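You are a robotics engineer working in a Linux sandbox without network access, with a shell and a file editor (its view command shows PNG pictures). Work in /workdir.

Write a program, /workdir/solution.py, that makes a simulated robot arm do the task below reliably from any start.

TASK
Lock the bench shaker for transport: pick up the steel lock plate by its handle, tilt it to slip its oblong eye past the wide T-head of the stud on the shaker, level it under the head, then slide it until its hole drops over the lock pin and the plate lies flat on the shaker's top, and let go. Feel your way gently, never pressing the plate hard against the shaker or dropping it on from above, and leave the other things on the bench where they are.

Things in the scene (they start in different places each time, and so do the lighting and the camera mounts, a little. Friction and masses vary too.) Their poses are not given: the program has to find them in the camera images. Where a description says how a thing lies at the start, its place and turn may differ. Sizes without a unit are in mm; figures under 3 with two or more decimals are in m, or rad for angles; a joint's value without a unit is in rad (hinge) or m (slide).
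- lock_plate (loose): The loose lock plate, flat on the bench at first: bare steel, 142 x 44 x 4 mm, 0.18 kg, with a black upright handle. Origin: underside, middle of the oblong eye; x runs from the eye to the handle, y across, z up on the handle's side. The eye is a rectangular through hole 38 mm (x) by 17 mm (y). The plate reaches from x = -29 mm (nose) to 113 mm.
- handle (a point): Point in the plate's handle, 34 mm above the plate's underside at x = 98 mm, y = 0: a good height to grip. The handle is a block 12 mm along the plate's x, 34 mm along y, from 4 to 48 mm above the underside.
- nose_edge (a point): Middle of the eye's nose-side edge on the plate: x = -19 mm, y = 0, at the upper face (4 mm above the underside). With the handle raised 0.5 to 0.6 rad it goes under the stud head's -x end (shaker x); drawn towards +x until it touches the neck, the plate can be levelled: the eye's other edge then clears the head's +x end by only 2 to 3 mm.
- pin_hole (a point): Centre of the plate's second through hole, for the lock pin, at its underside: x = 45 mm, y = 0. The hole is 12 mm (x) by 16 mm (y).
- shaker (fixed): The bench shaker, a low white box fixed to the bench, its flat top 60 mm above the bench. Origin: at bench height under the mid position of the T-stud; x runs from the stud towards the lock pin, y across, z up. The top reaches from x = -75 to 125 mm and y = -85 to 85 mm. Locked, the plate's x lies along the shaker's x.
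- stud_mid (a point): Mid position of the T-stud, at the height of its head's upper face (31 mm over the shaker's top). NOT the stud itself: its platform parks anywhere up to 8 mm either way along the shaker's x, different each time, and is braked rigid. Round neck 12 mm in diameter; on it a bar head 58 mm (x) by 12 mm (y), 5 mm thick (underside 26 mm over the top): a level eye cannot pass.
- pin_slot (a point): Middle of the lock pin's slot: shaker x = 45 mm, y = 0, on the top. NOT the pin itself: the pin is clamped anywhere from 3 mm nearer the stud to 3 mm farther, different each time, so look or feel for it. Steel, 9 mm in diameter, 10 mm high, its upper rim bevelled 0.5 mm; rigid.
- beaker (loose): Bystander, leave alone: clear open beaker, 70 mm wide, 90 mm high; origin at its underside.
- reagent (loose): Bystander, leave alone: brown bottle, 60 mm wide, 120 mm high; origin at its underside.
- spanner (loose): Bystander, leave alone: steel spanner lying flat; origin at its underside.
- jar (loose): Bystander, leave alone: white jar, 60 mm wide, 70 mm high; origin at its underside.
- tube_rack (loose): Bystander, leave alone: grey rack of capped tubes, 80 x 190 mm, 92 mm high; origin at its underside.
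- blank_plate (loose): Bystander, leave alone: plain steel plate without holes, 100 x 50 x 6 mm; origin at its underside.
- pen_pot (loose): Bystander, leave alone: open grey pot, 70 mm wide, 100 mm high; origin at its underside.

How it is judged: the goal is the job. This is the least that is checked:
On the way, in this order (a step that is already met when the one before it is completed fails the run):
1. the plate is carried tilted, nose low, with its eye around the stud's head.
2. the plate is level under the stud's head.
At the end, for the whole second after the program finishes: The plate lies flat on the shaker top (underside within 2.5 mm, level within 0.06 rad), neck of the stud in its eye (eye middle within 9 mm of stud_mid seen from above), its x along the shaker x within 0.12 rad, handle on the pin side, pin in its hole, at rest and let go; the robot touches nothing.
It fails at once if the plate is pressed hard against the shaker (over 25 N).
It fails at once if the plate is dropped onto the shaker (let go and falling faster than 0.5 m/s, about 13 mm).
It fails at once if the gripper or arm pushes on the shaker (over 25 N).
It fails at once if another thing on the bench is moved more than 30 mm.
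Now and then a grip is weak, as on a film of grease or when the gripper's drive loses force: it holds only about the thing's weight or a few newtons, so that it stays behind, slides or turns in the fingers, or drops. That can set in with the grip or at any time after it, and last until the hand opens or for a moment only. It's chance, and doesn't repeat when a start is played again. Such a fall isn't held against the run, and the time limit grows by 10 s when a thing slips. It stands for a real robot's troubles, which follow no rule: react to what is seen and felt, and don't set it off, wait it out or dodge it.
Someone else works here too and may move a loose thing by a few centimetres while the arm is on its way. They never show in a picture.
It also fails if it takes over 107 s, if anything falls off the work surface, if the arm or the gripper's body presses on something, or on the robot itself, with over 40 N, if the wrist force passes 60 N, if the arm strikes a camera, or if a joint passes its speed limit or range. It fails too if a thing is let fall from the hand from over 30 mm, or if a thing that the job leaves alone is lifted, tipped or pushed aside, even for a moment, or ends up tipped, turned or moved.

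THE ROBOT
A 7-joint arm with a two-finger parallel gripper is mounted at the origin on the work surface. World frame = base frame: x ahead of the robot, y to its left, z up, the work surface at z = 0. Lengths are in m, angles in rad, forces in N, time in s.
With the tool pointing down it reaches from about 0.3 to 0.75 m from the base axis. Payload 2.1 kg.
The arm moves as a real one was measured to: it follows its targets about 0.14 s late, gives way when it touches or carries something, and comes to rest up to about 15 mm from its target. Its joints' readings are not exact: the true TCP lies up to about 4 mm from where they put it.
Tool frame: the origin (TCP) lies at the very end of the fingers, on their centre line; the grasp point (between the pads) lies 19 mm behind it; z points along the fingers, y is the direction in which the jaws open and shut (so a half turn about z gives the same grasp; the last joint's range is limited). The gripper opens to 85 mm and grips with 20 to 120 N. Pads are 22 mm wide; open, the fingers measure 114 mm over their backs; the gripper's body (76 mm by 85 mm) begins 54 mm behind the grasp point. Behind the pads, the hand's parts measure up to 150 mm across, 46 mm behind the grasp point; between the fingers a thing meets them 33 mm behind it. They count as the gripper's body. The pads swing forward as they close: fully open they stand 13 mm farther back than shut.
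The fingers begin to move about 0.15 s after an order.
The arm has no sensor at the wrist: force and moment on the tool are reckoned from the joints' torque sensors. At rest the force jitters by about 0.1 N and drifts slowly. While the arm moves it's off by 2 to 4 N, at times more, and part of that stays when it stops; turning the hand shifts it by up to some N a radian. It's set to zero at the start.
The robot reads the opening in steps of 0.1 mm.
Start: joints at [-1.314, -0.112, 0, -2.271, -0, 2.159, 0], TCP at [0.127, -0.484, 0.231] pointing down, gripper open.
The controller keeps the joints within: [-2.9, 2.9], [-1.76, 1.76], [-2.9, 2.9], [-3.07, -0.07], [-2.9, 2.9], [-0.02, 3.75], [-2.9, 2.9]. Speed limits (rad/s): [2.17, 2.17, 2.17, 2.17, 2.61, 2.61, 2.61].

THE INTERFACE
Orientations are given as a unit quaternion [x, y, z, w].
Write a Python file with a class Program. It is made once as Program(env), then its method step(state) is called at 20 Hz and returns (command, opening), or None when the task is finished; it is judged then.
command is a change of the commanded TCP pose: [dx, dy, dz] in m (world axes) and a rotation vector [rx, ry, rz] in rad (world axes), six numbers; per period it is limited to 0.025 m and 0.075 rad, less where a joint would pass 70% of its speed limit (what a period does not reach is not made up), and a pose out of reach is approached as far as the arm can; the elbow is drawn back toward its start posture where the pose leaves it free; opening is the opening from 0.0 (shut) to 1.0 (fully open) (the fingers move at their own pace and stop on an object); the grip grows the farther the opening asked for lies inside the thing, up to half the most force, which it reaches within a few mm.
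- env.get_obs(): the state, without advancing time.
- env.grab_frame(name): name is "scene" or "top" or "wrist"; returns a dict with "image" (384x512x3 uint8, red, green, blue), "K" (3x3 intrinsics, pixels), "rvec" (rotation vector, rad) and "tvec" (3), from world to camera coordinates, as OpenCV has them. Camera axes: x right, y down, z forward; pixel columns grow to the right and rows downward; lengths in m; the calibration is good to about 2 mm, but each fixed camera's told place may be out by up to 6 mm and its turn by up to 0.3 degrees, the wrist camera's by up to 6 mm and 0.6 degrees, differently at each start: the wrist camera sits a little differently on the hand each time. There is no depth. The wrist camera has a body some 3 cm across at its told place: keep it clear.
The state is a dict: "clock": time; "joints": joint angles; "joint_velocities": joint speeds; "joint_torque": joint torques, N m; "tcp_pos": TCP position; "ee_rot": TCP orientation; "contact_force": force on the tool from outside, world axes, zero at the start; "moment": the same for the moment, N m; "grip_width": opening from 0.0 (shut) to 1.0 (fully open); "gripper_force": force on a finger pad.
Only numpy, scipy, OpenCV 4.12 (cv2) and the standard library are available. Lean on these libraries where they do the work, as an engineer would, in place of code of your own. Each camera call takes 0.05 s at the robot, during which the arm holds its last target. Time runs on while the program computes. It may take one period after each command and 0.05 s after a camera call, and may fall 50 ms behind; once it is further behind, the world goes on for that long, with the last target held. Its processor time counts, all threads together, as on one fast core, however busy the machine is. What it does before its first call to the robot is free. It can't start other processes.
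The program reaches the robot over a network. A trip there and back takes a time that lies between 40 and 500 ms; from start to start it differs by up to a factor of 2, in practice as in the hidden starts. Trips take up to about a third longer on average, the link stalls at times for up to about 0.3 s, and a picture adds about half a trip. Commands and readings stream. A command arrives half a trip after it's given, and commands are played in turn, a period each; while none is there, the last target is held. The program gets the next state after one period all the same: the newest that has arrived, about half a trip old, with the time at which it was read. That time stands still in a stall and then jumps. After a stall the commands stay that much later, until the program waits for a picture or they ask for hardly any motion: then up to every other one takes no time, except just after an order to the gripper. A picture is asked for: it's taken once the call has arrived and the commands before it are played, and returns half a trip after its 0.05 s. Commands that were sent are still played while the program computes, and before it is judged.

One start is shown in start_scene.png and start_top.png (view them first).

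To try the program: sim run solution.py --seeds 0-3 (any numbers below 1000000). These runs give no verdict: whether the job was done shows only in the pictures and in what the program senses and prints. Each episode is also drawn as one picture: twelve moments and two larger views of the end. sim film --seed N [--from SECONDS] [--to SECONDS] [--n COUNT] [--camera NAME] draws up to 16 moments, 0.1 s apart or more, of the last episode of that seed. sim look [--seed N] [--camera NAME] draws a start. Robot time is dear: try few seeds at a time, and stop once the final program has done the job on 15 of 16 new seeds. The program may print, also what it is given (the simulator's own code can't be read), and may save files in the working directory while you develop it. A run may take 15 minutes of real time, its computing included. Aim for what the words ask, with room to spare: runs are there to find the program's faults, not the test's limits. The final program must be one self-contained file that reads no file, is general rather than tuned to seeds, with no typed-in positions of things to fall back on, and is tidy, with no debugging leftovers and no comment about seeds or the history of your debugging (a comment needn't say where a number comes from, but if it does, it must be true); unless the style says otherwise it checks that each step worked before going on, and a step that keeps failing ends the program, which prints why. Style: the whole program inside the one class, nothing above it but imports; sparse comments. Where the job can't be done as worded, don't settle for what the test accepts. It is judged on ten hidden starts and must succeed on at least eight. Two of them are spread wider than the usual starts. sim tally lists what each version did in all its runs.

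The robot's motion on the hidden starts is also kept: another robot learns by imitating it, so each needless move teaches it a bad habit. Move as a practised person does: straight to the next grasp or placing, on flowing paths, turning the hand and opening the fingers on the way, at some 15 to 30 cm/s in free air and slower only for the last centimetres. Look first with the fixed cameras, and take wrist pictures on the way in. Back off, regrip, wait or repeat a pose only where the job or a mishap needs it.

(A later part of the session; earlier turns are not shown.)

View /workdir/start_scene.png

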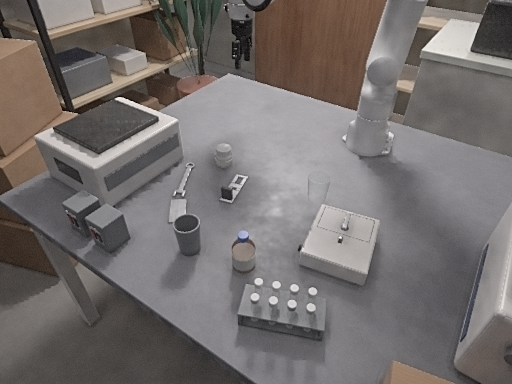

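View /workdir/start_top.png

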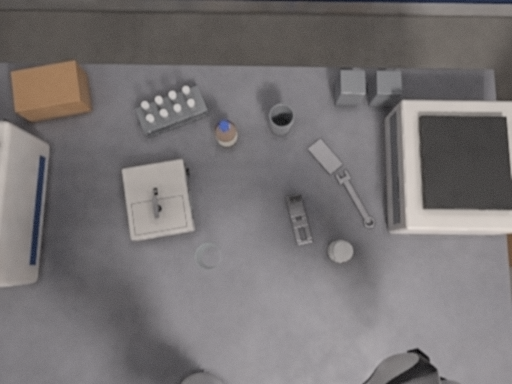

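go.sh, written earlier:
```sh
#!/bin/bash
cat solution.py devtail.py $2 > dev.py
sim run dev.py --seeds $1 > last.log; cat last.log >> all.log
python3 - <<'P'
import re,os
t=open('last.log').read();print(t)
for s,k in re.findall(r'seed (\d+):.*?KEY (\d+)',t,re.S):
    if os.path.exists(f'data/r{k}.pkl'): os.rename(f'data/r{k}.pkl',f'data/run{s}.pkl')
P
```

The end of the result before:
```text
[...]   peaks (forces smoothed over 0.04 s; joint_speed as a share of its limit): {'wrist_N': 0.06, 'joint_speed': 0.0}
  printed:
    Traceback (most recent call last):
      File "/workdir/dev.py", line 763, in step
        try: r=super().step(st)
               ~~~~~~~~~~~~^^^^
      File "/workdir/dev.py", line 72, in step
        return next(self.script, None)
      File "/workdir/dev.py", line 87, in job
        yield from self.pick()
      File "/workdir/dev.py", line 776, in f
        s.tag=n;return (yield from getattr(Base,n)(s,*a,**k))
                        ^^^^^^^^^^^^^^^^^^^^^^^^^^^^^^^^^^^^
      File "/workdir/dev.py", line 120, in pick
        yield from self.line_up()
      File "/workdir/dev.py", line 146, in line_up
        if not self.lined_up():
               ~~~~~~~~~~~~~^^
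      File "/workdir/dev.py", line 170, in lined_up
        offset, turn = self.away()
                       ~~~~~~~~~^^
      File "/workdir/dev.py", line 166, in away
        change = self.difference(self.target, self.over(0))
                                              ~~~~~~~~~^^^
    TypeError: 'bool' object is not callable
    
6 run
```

```bash
cd /workdir; cat mkinj.py; cat go.sh; cat devtail.py; cat solution.py
```

```text
import pickle,numpy as np,sys
S=eval(sys.argv[1]);T={}
for n,v in S.items():
    d=pickle.load(open(f'data/s{n:02d}.pkl','rb'));T['%06d'%(abs(float(np.ravel(d['top']['tvec'])[0]))*1e7%1e6)]=v
open('inj.py','w').write('''
TAB=%r
Dev=Program
class Program(Dev):
    n=0;over=False
    def step(s,st):
        r=super().step(st)
        if r is None or not s.fr: return r
        tag,at,gap,dur=TAB['%%06d'%%(abs(float(np.ravel(s.fr[0][1]['tvec'])[0]))*1e7%%1e6)]
        if s.tag==tag or s.n>=at: s.n+=1
        if s.n>=at and not s.over:
            if r[1]*.085>s.width+.01 or s.n>at+dur: s.over=True
            else:
                if s.n==at: print('INJECT %%.1f'%%st['clock'],s.tag)
                return r[0],(s.width+gap/1e3)/.085
        return r
'''%T)
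#!/bin/bash
cat solution.py devtail.py $2 > dev.py
sim run dev.py --seeds $1 > last.log; cat last.log >> all.log
python3 - <<'P'
import re,os
t=open('last.log').read();print(t)
for s,k in re.findall(r'seed (\d+):.*?KEY (\d+)',t,re.S):
    if os.path.exists(f'data/r{k}.pkl'): os.rename(f'data/r{k}.pkl',f'data/run{s}.pkl')
P

import pickle, sys, time
np.set_printoptions(precision=1,suppress=True,linewidth=160)
Base=Program
class Env:
    def __init__(s,env,p): s.env=env;s.p=p
    def get_obs(s): return s.env.get_obs()
    def grab_frame(s,n):
        f=s.env.grab_frame(n);s.p.fr.append((n+':'+s.p.tag,f,len(s.p.log),s.env.get_obs()));return f
class Program(Base):
    def __init__(s,env):
        s.log=[];s.fr=[];s.tag='';s.key=None;super().__init__(Env(env,s))
    def step(s,st):
        try: r=super().step(st)
        except Exception:
            import traceback;print(traceback.format_exc());r=None
        if r is None:
            k='%06d'%(abs(float(np.ravel(s.fr[0][1]['tvec'])[0]))*1e7%1e6);print('KEY',k)
            pickle.dump((s.log,s.fr),open('/workdir/data/r%s.pkl'%k,'wb'));return None
        s.log.append((dict(s.state),s.sent,s.opening,s.tag,s.target,s.held,s.stud,s.push,s.plate))
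        return r
    def look(s,*a,**k):
        r=super().look(*a,**k)
        print('%.1f'%s.state['clock'],s.tag,'nose',s.apply(r,s.NOSE)*1e3,'rot',s.difference(r,np.eye(4))[3:]*1e3,'F',s.stud[:3,:3].T@s.state['contact_force'],'grip %.0f %.1f'%(s.state['gripper_force'],s.state['grip_width']*85));return r
def tagged(n):
    def f(s,*a,**k):
        s.tag=n;return (yield from getattr(Base,n)(s,*a,**k))
    setattr(Program,n,f)
for n in ('pick','carry','hook','level','seat','release','set_down','recover','search','thread'):
    if hasattr(Base,n): tagged(n)
import itertools

import cv2
import numpy as np
from numpy.linalg import inv, norm
from scipy import ndimage
from scipy.interpolate import BSpline, PchipInterpolator
from scipy.spatial.transform import Rotation


class Program:
    """Locks the bench shaker with the lock plate.

    Poses are 4x4 matrices. The stud frame lies on the shaker's top, under the stud's neck.
    self.plate is where the plate last lay; self.held is its pose in the hand, or None.
    """

    class Mishap(Exception):
        """A step did not work out."""

    DT, TRIES, LAST_TRY = 0.05, 7, 90

    NOSE = np.array([-0.019, 0, 0.004])
    HEEL = np.array([0.019, 0, 0.004])
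    HOLE = np.array([0.045, 0, 0])
    HANDLE = np.array([0.098, 0, 0.034])
    TOP, HEAD_UNDER, PIN_HIGH, NECK = 0.060, 0.026, 0.010, 0.006
    TILT, ENTRY, CRUISE, WEIGHT = 0.53, -0.036, 0.175, 1.77
    FREE, HOOKED, UNDER, SEATED = range(4)
    # Ways to lie on the stud or the pin: height of the eye and tilt.
    PERCHES = [(0.017, -0.15), (0.004, 0.14), (0.027, 0.25), (0.031, 0), (0.042, -0.36), (0.02, 0.55)]

    # Jaws along the plate keep it from tipping; the lean keeps the wrist off its singularity at the stud.
    # Turn about the handle, lean, width gripped, liking:
    GRASPS = [(np.pi / 2, (-0.25, 0, 0), 0.012, 0.006), (np.pi / 2, (-0.05, 0, 0), 0.012, 0.001),
              (0, (0, 0.25, 0), 0.034, 0), (0, (0, 0.05, 0), 0.034, -0.004)]
    # The hand's outline in mm: half thickness, half width, distance behind the fingertips.
    HAND = [(12, 33, 0), (14, 47, 50), (16, 52, 62), (16, 57, 72), (16, 62, 84), (16, 66, 95), (16, 66, 108),
            (38, 22, 73), (22, 43, 73)]
    CAMERA_PLACE, CAMERA_PITCH, STROKE = (-0.0764, 0.0011, -0.1414), 0.3069, 0.085
    HAND_IN_PICTURE = np.array([(0, 350), (135, 262), (380, 262), (512, 350), (512, 384), (0, 384)], np.int32)

    # The arm: links (a, d, quarter twists), then stiffness, friction and bias fitted to logged motion.
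    LINKS = [(0, 0.333, 0), (0, 0, -1), (0, 0.316, 1), (0.0825, 0, 1), (-0.0825, 0.384, -1), (0, 0, 1), (0.088, 0, 1)]
    TOOL, SPRING_BACK, SAG = 0.2804, 0.16, 1.6
    HAND_STIFFNESS = np.array([380, 380, 380, 17, 17, 17])
    JOINT_STIFFNESS = np.array([40, 23, 56, 19, 36, 27, 9.3])
    FRICTION = np.array([0.77, 1.24, 0.8, 0.73, 1.07, 0.53, 0.4])
    TORQUE_BIAS = np.array([0, 0.25, -0.4, 0.17, 0.18, 0.08, -0.11])
    ELBOW_PULL = np.array([0, 1, 1, 1, 1, 1, 0]) * 0.03

    STEP, LINE, GROOVE = range(3)

    def __init__(self, env):
        cv2.setNumThreads(1)
        self.env = env
        self.script = self.job()
        rims = [self.box(-29, 113, 22), self.box(-19, 19, 8.5)[::-1], self.box(39, 51, 8)[::-1]]
        grooves = [self.edges([(x, 10 * side), (x, 21 * side)], 4, 4, self.GROOVE) for x in (-19, 19, 39, 51) for side in (-1, 1)]
        self.plate_edges = np.vstack([self.edges(r, z, 2.5, wall=z == 0) for r in rims for z in (4, 0)] + grooves)
        self.resting_edges = np.vstack([self.plate_edges, self.edges(self.box(92, 104, 17), 48, 2.5)])
        self.plate_sketch = np.vstack([self.edges(r, 0, 7) for r in rims])
        self.shaker_sketch = self.edges(self.box(-98, 98, 83), 0, 12)
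        # The seam around the stud's platform moves with the stud and stays in view beside the plate.
        self.seam_edges = self.edges(self.box(-60, 26, 70), 0, 3, self.LINE)
        self.hand = np.array([(x * i, y * j, -z) for x, y, z in self.HAND for i in (-1, 0, 1) for j in (-1, 0, 1)]) / 1000
        self.slide, self.push = np.zeros(7), np.zeros(6)
        self.opening, self.held, self.grasp, self.rest_force = 1.0, None, None, None

    def step(self, state):
        self.state = state
        return next(self.script, None)

    # ---------------------------------------------------------------- the job

    def job(self):
        self.home = self.joints = np.array(self.state["joints"])
        self.target = self.sent = self.tool()
        self.stud = None
        for attempt in range(self.TRIES):
            try:
                if self.stud is None:
                    self.survey()
                elif self.held is not None:
                    yield from self.recover()
                if self.held is None:
                    yield from self.pick()
                yield from self.lock()
                print("The shaker is locked.")
                return
            except self.Mishap as mishap:
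                print(f"Try {attempt + 1}, at {self.state['clock']:.1f} s: {mishap}.")
            if self.state["clock"] > self.LAST_TRY:
                break
        print("Giving up: the shaker is not locked.")

    def survey(self):
        top, scene = self.picture("top"), self.picture("scene")
        self.plate = self.find_plate(top, scene)
        self.vessels = self.find_vessels(top)
        self.stud = self.find_shaker(top)

    def lock(self):
        stage = self.stage(self.felt())
        if stage == self.FREE:
            yield from self.carry()
            yield from self.thread()
        if stage <= self.HOOKED:
            yield from self.hook()
            yield from self.level()
        if stage <= self.UNDER:
            yield from self.seat()
        yield from self.release()
        yield from self.move([self.lifted(self.target, 0.065)], 0.15)
        self.find_plate_below(self.picture("wrist"))
        if self.stage(inv(self.stud) @ self.plate) != self.SEATED:
            raise self.Mishap("the plate does not lie locked")

    def pick(self):
        yield from self.line_up()
        # The camera's and the joints' ideas of the height both err: a flat plate is taken between them.
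        doubt = self.under(self.plate)[2, 3] - self.plate[2, 3]
        rise = 0.6 * doubt * (abs(doubt) < 0.012)
        height = self.away()[0][2] - rise
        yield from self.move([self.over(rise + share * height) for share in (1, 0.8, 0)], 0.12)
        self.opening = 0.0
        yield from self.wait(2, lambda: self.state["grip_width"] * self.STROKE < self.width + 0.001)
        yield from self.wait(0.3, self.firm)
        handle = self.pose(self.HANDLE)
        offset = (inv(self.tool()) @ self.plate @ handle - inv(self.grasp) @ handle)[:3, 3]
        if abs(self.state["grip_width"] * self.STROKE - self.width) > 0.003 or norm(offset) > 0.017:
            yield from self.release()
            yield from self.move([self.over(0.08)], 0.15)
            raise self.Mishap("the fingers missed the handle")
        if not self.firm():
            yield from self.release()
            raise self.Mishap("the grip is weak")
        self.held = self.gripped = self.pose(offset * (1, 0, 1)) @ inv(self.grasp)

    def line_up(self):
        """Brings the open hand over the handle and finds the plate from there."""
        if self.grasp is None:
            self.choose_grasp()
        for _ in range(4):
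            self.opening = (self.width + 0.023) / self.STROKE
            if not self.lined_up():
                yield from self.travel(self.over(0.07), self.CRUISE)
            expected = self.over(0)
            try:
                self.find_plate_below(self.picture("wrist"))
            except self.Mishap:
                yield from self.search()
            moved = self.difference(self.over(0), expected)
            if norm(moved[:2]) > 0.015 or norm(moved[3:]) > 0.2:
                self.choose_grasp()
            if self.lined_up():
                return
        raise self.Mishap("the plate cannot be pinned down")

    def over(self, height):
        """The grasp, backed off along the handle."""
        return self.plate @ self.pose((0, 0, height)) @ self.grasp

    def away(self):
        """Where the hand is sent, from the grasp: offset in the plate's axes, and rotation vector."""
        change = self.difference(self.target, self.over(0))
        return change[:3] @ self.plate[:3, :3], change[3:] @ self.plate[:3, :3]

    def lined_up(self):
        offset, turn = self.away()
        slack = 1 if offset[2] > 0.055 else 0.2
        return norm(offset[:2]) < 0.05 * slack and norm(turn[:2]) < 0.12 and abs(turn[2]) < 0.5 * slack and offset[2] < 0.16

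    def choose_grasp(self):
        """Takes the grasp that leaves room for the hand and the last joint."""
        spine = self.apply(self.plate, np.linspace(self.NOSE, self.HANDLE, 6))[:, :2]
        vessels = [v for v in self.vessels if norm(spine - v[0], axis=1).min() > 0.045]
        options = []
        for turn, lean, width, liking in self.GRASPS:
            grasp = self.pose(self.HANDLE, lean) @ self.pose((0, 0, -0.019), (0, 0, turn)) @ self.pose(turn=(np.pi, 0, 0))
            hand = self.apply(self.plate @ grasp, self.hand + np.sign(self.hand) * (0, 0.3 * (width - 0.012), 0))
            gaps = [np.maximum(norm(hand[:, :2] - place, axis=1) - radius, hand[:, 2] - height) for place, radius, height in vessels]
            gaps.append((abs(self.apply(inv(self.stud), hand) - (0.025, 0, -0.03)) - (0.1, 0.085, 0.03)).max(1))
            room = min(np.min(gaps), 0.01)
            joints = self.joints
            for point in np.linspace(self.coordinates(self.target), self.coordinates(self.plate @ grasp), 12):
                joints = self.solve(joints, self.placed(point))[0]
            turning = abs(joints[6] - self.joints[6]) + (joints[6] + turn / 2) ** 2
            strain = max(0, abs(joints[6]) - 2.3)
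            liking += 0.007 * np.array_equal(grasp, self.grasp)
            options.append((room + liking - 0.001 * turning - 0.2 * strain ** 2, grasp, width))
        _, self.grasp, self.width = max(options, key=lambda option: option[0])

    def travel(self, goal, height):
        """Goes to the goal, up and over the things on the bench if it is far."""
        far = norm(self.difference(goal, self.target) * (1, 1, 0, 0, 0, 0.1)) > 0.04
        level = max(height, goal[2, 3] + 0.04) if far else max(goal[2, 3], self.target[2, 3])
        climb = level - self.target[2, 3]
        path = [self.lifted(self.target, share * climb) for share in (0.75, 1) if climb > 0.02]
        yield from self.move(path + [self.lifted(goal, level - goal[2, 3]), goal], 0.28 if far else 0.15)

    def carry(self):
        felt = self.felt()
        x, y, z = self.apply(felt, self.NOSE)
        if abs(y) < 0.012 and -0.04 < x < 0 and z < 0.03:
            yield from self.move([self.stud @ self.pose((self.ENTRY - 0.003 - x, 0, -0.002)) @ felt @ inv(self.held)], 0.04)
        hover = self.holding(self.ENTRY, 0.058, self.TILT)
        if norm(self.difference(hover, self.target)[:2]) < 0.1:
            yield from self.move([self.lifted(self.target, max(0.05 - z, 0)), hover], 0.15)
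        else:
            yield from self.travel(hover, self.CRUISE)
        yield from self.wait(0.15)
        self.look(wide=True)
        self.rest_force = np.array(self.state["contact_force"])
        # What the arm is off by here, it would be off by at the stud as well.
        nose = self.held @ self.pose(self.NOSE)
        self.sent = self.shifted(self.sent, self.difference(self.tool() @ nose, self.target @ nose) * (0.5, 0.9, 0, 0, 0, 0))

    def thread(self):
        path = [(self.ENTRY, 0.046), (self.ENTRY, 0.036), (self.ENTRY, 0.021), (-0.028, 0.021), (-0.012, 0.0235)]
        yield from self.move([self.holding(x, z, self.TILT) for x, z in path], 0.05)

    def hook(self):
        yield from self.move([self.against_neck(self.TILT)], 0.03, push=(4, 0, 2))
        seen = self.look()
        x, _, z = self.apply(seen, self.NOSE)
        if self.stage(seen) != self.HOOKED or x < -0.0125 or z < 0.021:
            raise self.Mishap("the eye is not hooked against the neck")

    def level(self):
        yield from self.move([self.against_neck(tilt) for tilt in np.linspace(self.TILT, 0, 5)[1:]], 0.06, push=(4, 0, 2))
        if self.stage(self.look()) < self.UNDER:
            raise self.Mishap("the plate did not pass under the head")

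    def seat(self):
        def stopped():
            felt, aim = self.felt(), inv(self.stud) @ self.target @ self.held
            return self.apply(felt, self.HOLE)[2] < 0.0055 or felt[0, 3] - aim[0, 3] > 0.017

        x, _, z = self.apply(self.felt(), self.NOSE)
        on_pin, start = self.PIN_HIGH + 0.003, -self.NECK - 0.001
        if z < on_pin + 0.006:
            yield from self.move([self.holding(x, 0.022, 0), self.holding(start, 0.02, 0)], 0.04)
        yield from self.move([self.holding(start, on_pin, 0)], 0.03, push=(0, 0, -1), at=self.HOLE)
        yield from self.move([self.holding(-0.04, on_pin, 0)], 0.012, push=(0, 0, -2.5), at=self.HOLE, until=stopped)
< truncated lines 306-552 >
...ef find_vessels(self, top):
        """Place, radius and height of the tall round things."""
        area = self.pose((0.55, -0.05, 0.09))
        plan = self.plan(top, area, (110, 150))
        v, u = np.mgrid[-15:16, -15:16]
        ring, angle = np.exp(-0.5 * ((np.hypot(u, v) - 10.7) / 0.6) ** 2), 2 * np.arctan2(v, u)
        cos, sin = self.directions(plan, 0.004)
        score = -(cv2.filter2D(cos, -1, ring * np.cos(angle)) + cv2.filter2D(sin, -1, ring * np.sin(angle))) / ring.sum()
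        hue = cv2.dilate(np.ptp(cv2.blur(top["colour"], (3, 3)), axis=2), np.ones((15, 15)))
        eye, vessels = inv(top["T"])[:3, 3], []
        for j, i in np.argwhere((score > 0.52) & (score == cv2.dilate(score, np.ones((15, 15))))):
            centre = self.apply(area, ((i - 110) * 0.003, (j - 150) * 0.003, 0))
            pixel = self.project(top, np.eye(4), [centre])[0]
            if cv2.getRectSubPix(hue, (1, 1), tuple(pixel)) > 35:
                radius, height, seen_at = 0.03, 0.11, 0.07  # bottle
            elif plan[j, i] > np.median(plan) + 0.2:
                radius, height, seen_at = 0.03, 0.07, 0.06  # jar
            else:
                radius, height, seen_at = 0.035, 0.1, 0.095  # pot or beaker
            vessels.append(((eye + (centre - eye) * (eye[2] - seen_at) / (eye[2] - centre[2]))[:2], radius, height))
        return vessels

    def find_plate_below(self, view):
        """Finds the resting plate in a wrist picture: near where it should be, or else in any way it may have fallen."""
        def spot(frame, half, yaws):
            area = frame @ self.pose((0, 0, 0.004))
            score, plate = self.best(self.match(view, area, (half, half), self.plate_sketch, yaws, 0.008, 1.0), area, yaws)
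            return score, plate @ self.pose((0, 0, -0.004))

        def refine(guess, play):
            plate, quality = self.fit(view, guess, self.resting_edges, (20, 20, 5, play, play, 100), (5, 5, 7, 0, 0, 50))
            in_view = len(self.visible(view, plate, self.resting_edges)) / len(self.resting_edges)
            sunk = self.apply(plate, self.HOLE)[2] < self.under(plate)[2, 3] - 0.02
            return plate, quality * min(1, in_view / 0.48) * (not sunk)

        by_stud = norm(self.plate[:2, 3] - self.stud[:2, 3]) < 0.15
        if by_stud and self.find_stud(view, self.plate, wide=True):
            self.hide_head(view)
        near = np.arange(-10, 11) * 0.07
        plate, quality = max(refine(self.plate, 5), refine(spot(self.plate, 25, near)[1], 5), key=lambda fitted: fitted[1])
        if quality < 0.72:
            flats = [spot(self.pose((*self.plate[:2, 3], z)), 60, np.arange(72) * np.pi / 36) for z in (0, self.stud[2, 3])]
            flats += [(score, guess @ self.pose((0.084, 0, 0), (0, 0, np.pi))) for score, guess in flats]
            found = [refine(guess, 10) for _, guess in flats]
            if by_stud:
                perched = [spot(self.stud @ self.pose((0, 0, z), (0, -tilt, 0)), 15, near) for z, tilt in self.PERCHES]
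                found += [refine(guess, 30) for _, guess in sorted(perched, key=lambda spotted: -spotted[0])[:4]]
            other, rating = max(found, key=lambda fitted: fitted[1])
            if rating > max(quality + 0.03, 0.68):
                plate, quality = other, rating
        print("below", round(quality, 2), self.difference(plate, self.plate) * 1e3)
        if quality < 0.62:
            raise self.Mishap("the plate is not under the hand")
        self.plate = plate if plate[2, 2] < np.cos(0.04) else self.pose(plate[:3, 3], (0, 0, self.yaw(plate)))

    def look(self, wide=False, stud=True):
        """Measures the held plate and the stud in one wrist picture, so that the camera's errors cancel."""
        view = self.picture("wrist")
        if self.lost():
            raise self.Mishap("the plate has slipped out")
        guess = view["tool"] @ self.held
        if self.stage(inv(self.stud) @ guess) != self.FREE:
            self.hide_head(view)
        plate, quality = self.fit(view, guess, self.plate_edges, (10, 10, 5, 6, 5, 10),
                                  (8, 8, 4, 0, 0, 0) if wide else (3, 3, 0, 0, 0, 0))
        if quality < 0.7:
            slid = self.fit(view, guess, self.plate_edges, (20, 20, 15, 50, 40, 15), (8, 14, 20, 0, 0, 0), 1.3)
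            plate, quality = max((plate, quality + 0.06), slid, key=lambda fitted: fitted[1])
        print("held", round(quality, 2), self.difference(inv(view["tool"]) @ plate, self.held) * 1e3)
        if quality < 0.52:
            raise self.Mishap("the plate has turned in the fingers")
        self.held = inv(view["tool"]) @ plate
        if stud and not self.find_stud(view, plate, wide):
            raise self.Mishap("the stud's platform is not to be seen")
        return inv(self.stud) @ plate

    def find_stud(self, view, plate, wide=False):
        view = dict(view, hidden=view["hidden"].copy())
        self.hide(view, plate, self.box(-33, 117, 26))
        guess = self.pose(self.stud[:3, 3], (0, 0, self.yaw(self.stud)))
        stud, quality = self.fit(view, guess, self.seam_edges, (20, 20, 6, 5, 5, 100),
                                 (24, 20, 11, 0, 0, 90) if wide else (6, 6, 4, 0, 0, 0), 2.5)
        print("stud", round(quality, 2), self.difference(stud, self.stud) * 1e3)
        if quality > 0.65:
            self.stud = stud
        return quality > 0.65

    def hide(self, view, frame, corners):
        outline = self.project(view, frame, np.c_[corners, np.zeros(len(corners))] / 1000)
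        cv2.fillConvexPoly(view["hidden"], outline.astype(np.int32), 1)

    def hide_head(self, view):
        self.hide(view, self.lifted(self.stud, 0.029), self.box(-31, 31, 8.5))

    def plan(self, view, frame, half, layer="log"):
        """A layer of the view resampled at 3 mm on the frame's xy plane, 2 * half + 1 cells each way."""
        cells = np.array([[0.003, 0, -0.003 * half[0]], [0, 0.003, -0.003 * half[1]], [0, 0, 0], [0, 0, 1]])
        return cv2.warpPerspective(view[layer], view["K"] @ (view["T"] @ frame)[:3] @ cells,
                                   (2 * half[0] + 1, 2 * half[1] + 1),
                                   flags=cv2.INTER_LINEAR | cv2.WARP_INVERSE_MAP, borderMode=cv2.BORDER_REPLICATE)

    @staticmethod
    def directions(image, noise):
        """Cosine and sine of twice the edge direction, fading where the contrast is below the noise."""
        gx, gy = cv2.Scharr(image, -1, 1, 0) / 32, cv2.Scharr(image, -1, 0, 1) / 32
        a, b, size = (cv2.GaussianBlur(x, (0, 0), 0.8) for x in (gy * gy - gx * gx, -2 * gx * gy, gx * gx + gy * gy))
        return a / (size + noise ** 2), b / (size + noise ** 2)

    def match(self, view, area, half, sketch, yaws, noise, handle=0.0):
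        """Scores a flat outline, and the dark handle above it, at every place and yaw in the area."""
        padded = (half[0] + 45, half[1] + 45)
        clear = self.plan(view, area, padded, "hidden") == 0
        a, b = (field * clear for field in self.directions(self.plan(view, area, padded), noise))
        raised, covered = (self.plan(view, area @ self.pose((0, 0, 0.032)), padded, layer) for layer in ("log", "hidden"))
        dark = handle * np.clip(cv2.blur(raised, (25, 25)) - cv2.blur(raised, (3, 3)), -0.1, 0.3) * (covered == 0)
        lengthwise = abs(sketch[:, 3]) > 0.5

        def mean(image, points, yaw):
            cells = np.rint(Rotation.from_euler("z", yaw).apply(points)[:, :2] / 0.003).astype(int) + 45
            total = np.zeros((2 * half[1] + 1, 2 * half[0] + 1), np.float32)
            for i, j in cells:
                total += image[j:j + total.shape[0], i:i + total.shape[1]]
            return total / len(cells)

        scores = []
        for yaw in yaws:
            agree = a * np.float32(np.cos(2 * yaw)) + b * np.float32(np.sin(2 * yaw))
            along, across = mean(agree, sketch[lengthwise, :3], yaw), -mean(agree, sketch[~lengthwise, :3], yaw)
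            scores.append(0.35 * (along + across) + 0.3 * np.minimum(along, across) + mean(dark, [self.HANDLE], yaw))
        return np.array(scores)

    def best(self, scores, area, yaws):
        k, j, i = np.unravel_index(scores.argmax(), scores.shape)
        offset = (i - scores.shape[2] // 2) * 0.003, (j - scores.shape[1] // 2) * 0.003, 0
        return scores.max(), area @ self.pose(offset, (0, 0, yaws[k]))

    def fit(self, view, guess, model, sigma, span, coarse=1.0):
        """Fits model edges to the picture: a grid search over the span, then robust least squares.

        sigma (trust in the guess) and span are in mm and mrad. Returns the pose and the share of edges matched.
        """
        sigma, span = np.array(sigma) / 1000, np.array(span) / 1000
        edges = self.visible(view, guess, model)
        if len(edges) < 25:
            return guess, 0.0
        strength, motion = self.profiles(view, guess, edges, 40)
        strength = ndimage.gaussian_filter1d(strength / (strength + 0.04), 2.5 * coarse, 1)
        counts = (span * np.sqrt((motion ** 2).mean(0)) / coarse).astype(int)
        grid = np.array(list(itertools.product(*[np.arange(-n, n + 1) * s / max(n, 1) for s, n in zip(span, counts)])))
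        index = np.clip(grid @ motion.T * 4 + 160.5, 0, 320).astype(int)
        step = grid[strength[np.arange(len(edges)), index].sum(1).argmax()]
        pose = guess @ self.pose(step[:3], step[3:])
        offsets = np.arange(-28, 29) / 4
        for width in np.geomspace(2 * coarse, 1, 5):
            edges = self.visible(view, pose, model)
            if len(edges) < 25:
                return guess, 0.0
            strength, motion = self.profiles(view, pose, edges, 7)
            peak = (strength >= np.roll(strength, 1, 1)) & (strength > np.roll(strength, -1, 1)) & (abs(offsets) <= width + 0.5)
            k = (peak * np.sqrt(strength) * np.exp(-0.5 * (offsets / width) ** 2)).argmax(1).clip(1, 55)
            rows = np.arange(len(edges))
            a, b, c = (strength[rows, k + i] for i in (-1, 0, 1))
            trust = peak[rows, k] * b ** 2 / (b ** 2 + 0.03 ** 2)
            miss = np.where(trust > 0, offsets[k] + 0.125 * (a - c) / np.minimum(a - 2 * b + c, -1e-9), 0)
            moved, step = self.difference(inv(guess) @ pose, np.eye(4)), np.zeros(6)
            for _ in range(4):
                weighted = motion.T * trust / (1 + ((miss - motion @ step) / (0.4 * width)) ** 2) / 0.6 ** 2
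                step = np.linalg.solve(weighted @ motion + np.diag(sigma ** -2), weighted @ miss - moved / sigma ** 2)
            pose = pose @ self.pose(step[:3], step[3:])
        return pose, (trust * (abs(miss - motion @ step) < np.where(edges[:, 6] == self.LINE, 1.3, 0.8))).mean()

    def profiles(self, view, pose, edges, reach):
        """Edge strength across each model edge in quarter pixels, and the edge's motion per change of pose."""
        points, kind = edges[:, :3], edges[:, 6:7]
        pixels = self.project(view, pose, points)
        along = self.project(view, pose, points + 1e-4 * edges[:, 3:6]) - pixels
        along /= norm(along, axis=1, keepdims=True)
        across = along[:, ::-1] * (-1, 1)
        line = pixels[:, None] + np.arange(-4 * reach, 4 * reach + 1)[:, None] / 4 * across[:, None]
        colour = sum(cv2.remap(view["colour"], (line + i * along[:, None]).astype(np.float32), None,
                               cv2.INTER_CUBIC, borderMode=cv2.BORDER_REPLICATE) for i in (-1, 0, 1))
        colour = colour / (colour.mean((1, 2), keepdims=True) + 36) - 1
        slope = ndimage.gaussian_filter1d(colour, 2, 1, order=1, mode="nearest") * 4
        grey = ndimage.gaussian_filter1d(colour.mean(2), 3, 1, mode="nearest")
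        valley = (np.minimum(np.roll(grey, 12, 1), np.roll(grey, -12, 1)) - grey) / 2
        ridge = abs(ndimage.gaussian_filter1d(grey, 1, 1) - ndimage.gaussian_filter1d(grey, 5, 1)) * 2
        strength = np.choose(kind.astype(int), [np.sqrt((slope ** 2).mean(2)), valley, ridge])
        motion = [((self.project(view, pose @ self.pose(e[:3], e[3:]), points) - pixels) * across).sum(1) / 1e-5
                  for e in np.eye(6) * 1e-5]
        return strength.clip(0), np.array(motion).T

    def visible(self, view, pose, edges):
        eye = inv(view["T"] @ pose)[:3, 3]
        facing = ((eye - edges[:, :3])[:, :2] * edges[:, [4, 3]] * (1, -1)).sum(1) > 0.15 * eye[2]
        pixels = self.project(view, pose, edges[:, :3])
        inside = np.clip(pixels, 4, np.array(view["hidden"].shape[::-1]) - 5)
        clear = view["hidden"][inside[:, 1].astype(int), inside[:, 0].astype(int)] == 0
        return edges[clear & (inside == pixels).all(1) & (facing | (edges[:, 7] == 0))]

    def project(self, view, pose, points):
        rays = self.apply(view["T"] @ pose, points) @ view["K"].T
        return rays[:, :2] / rays[:, 2:]

    # ---------------------------------------------------------------- geometry

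    @staticmethod
    def edges(corners, z, spacing, kind=STEP, wall=False):
        """Rows of (point, direction, kind, seen only with its wall) along a polygon given in mm."""
        rows = []
        for a, b in zip(np.array(corners), np.roll(corners, -1, 0)):
            count = max(1, round(norm(b - a) / spacing))
            rows += [[*(a + (b - a) * (i + 0.5) / count) / 1000, z / 1000, *(b - a) / norm(b - a), 0, kind, wall]
                     for i in range(count)]
        return np.array(rows)

    @staticmethod
    def box(x0, x1, y):
        return [(x0, -y), (x1, -y), (x1, y), (x0, y)]

    @staticmethod
    def pose(place=(0, 0, 0), turn=(0, 0, 0)):
        matrix = np.eye(4)
        matrix[:3, :3] = cv2.Rodrigues(np.array(turn, float))[0]
        matrix[:3, 3] = place
        return matrix

    @staticmethod
    def apply(pose, points):
        return np.asarray(points) @ pose[:3, :3].T + pose[:3, 3]

    @staticmethod
    def difference(a, b):
        return np.r_[a[:3, 3] - b[:3, 3], Rotation.from_matrix(a[:3, :3] @ b[:3, :3].T).as_rotvec()]

    def shifted(self, pose, change):
        moved = self.pose(turn=change[3:]) @ pose
        moved[:3, 3] = pose[:3, 3] + change[:3]
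        return moved

    def lifted(self, pose, rise):
        return self.pose((0, 0, rise)) @ pose

    def coordinates(self, pose):
        """Place, yaw, pitch and roll of a tool pose, the yaw within the last joint's range."""
        yaw, pitch, roll = Rotation.from_matrix(pose[:3, :3]).as_euler("ZYX")
        bearing = np.arctan2(pose[1, 3], pose[0, 3])
        return np.r_[pose[:3, 3], bearing + self.wrap(yaw - bearing), pitch, self.wrap(roll - np.pi)]

    def placed(self, coordinates):
        return self.pose(coordinates[:3], Rotation.from_euler("ZYX", coordinates[3:] + (0, 0, np.pi)).as_rotvec())

    @staticmethod
    def yaw(pose):
        return np.arctan2(pose[1, 0], pose[0, 0])

    @staticmethod
    def wrap(angle):
        return (angle + np.pi) % (2 * np.pi) - np.pi
```

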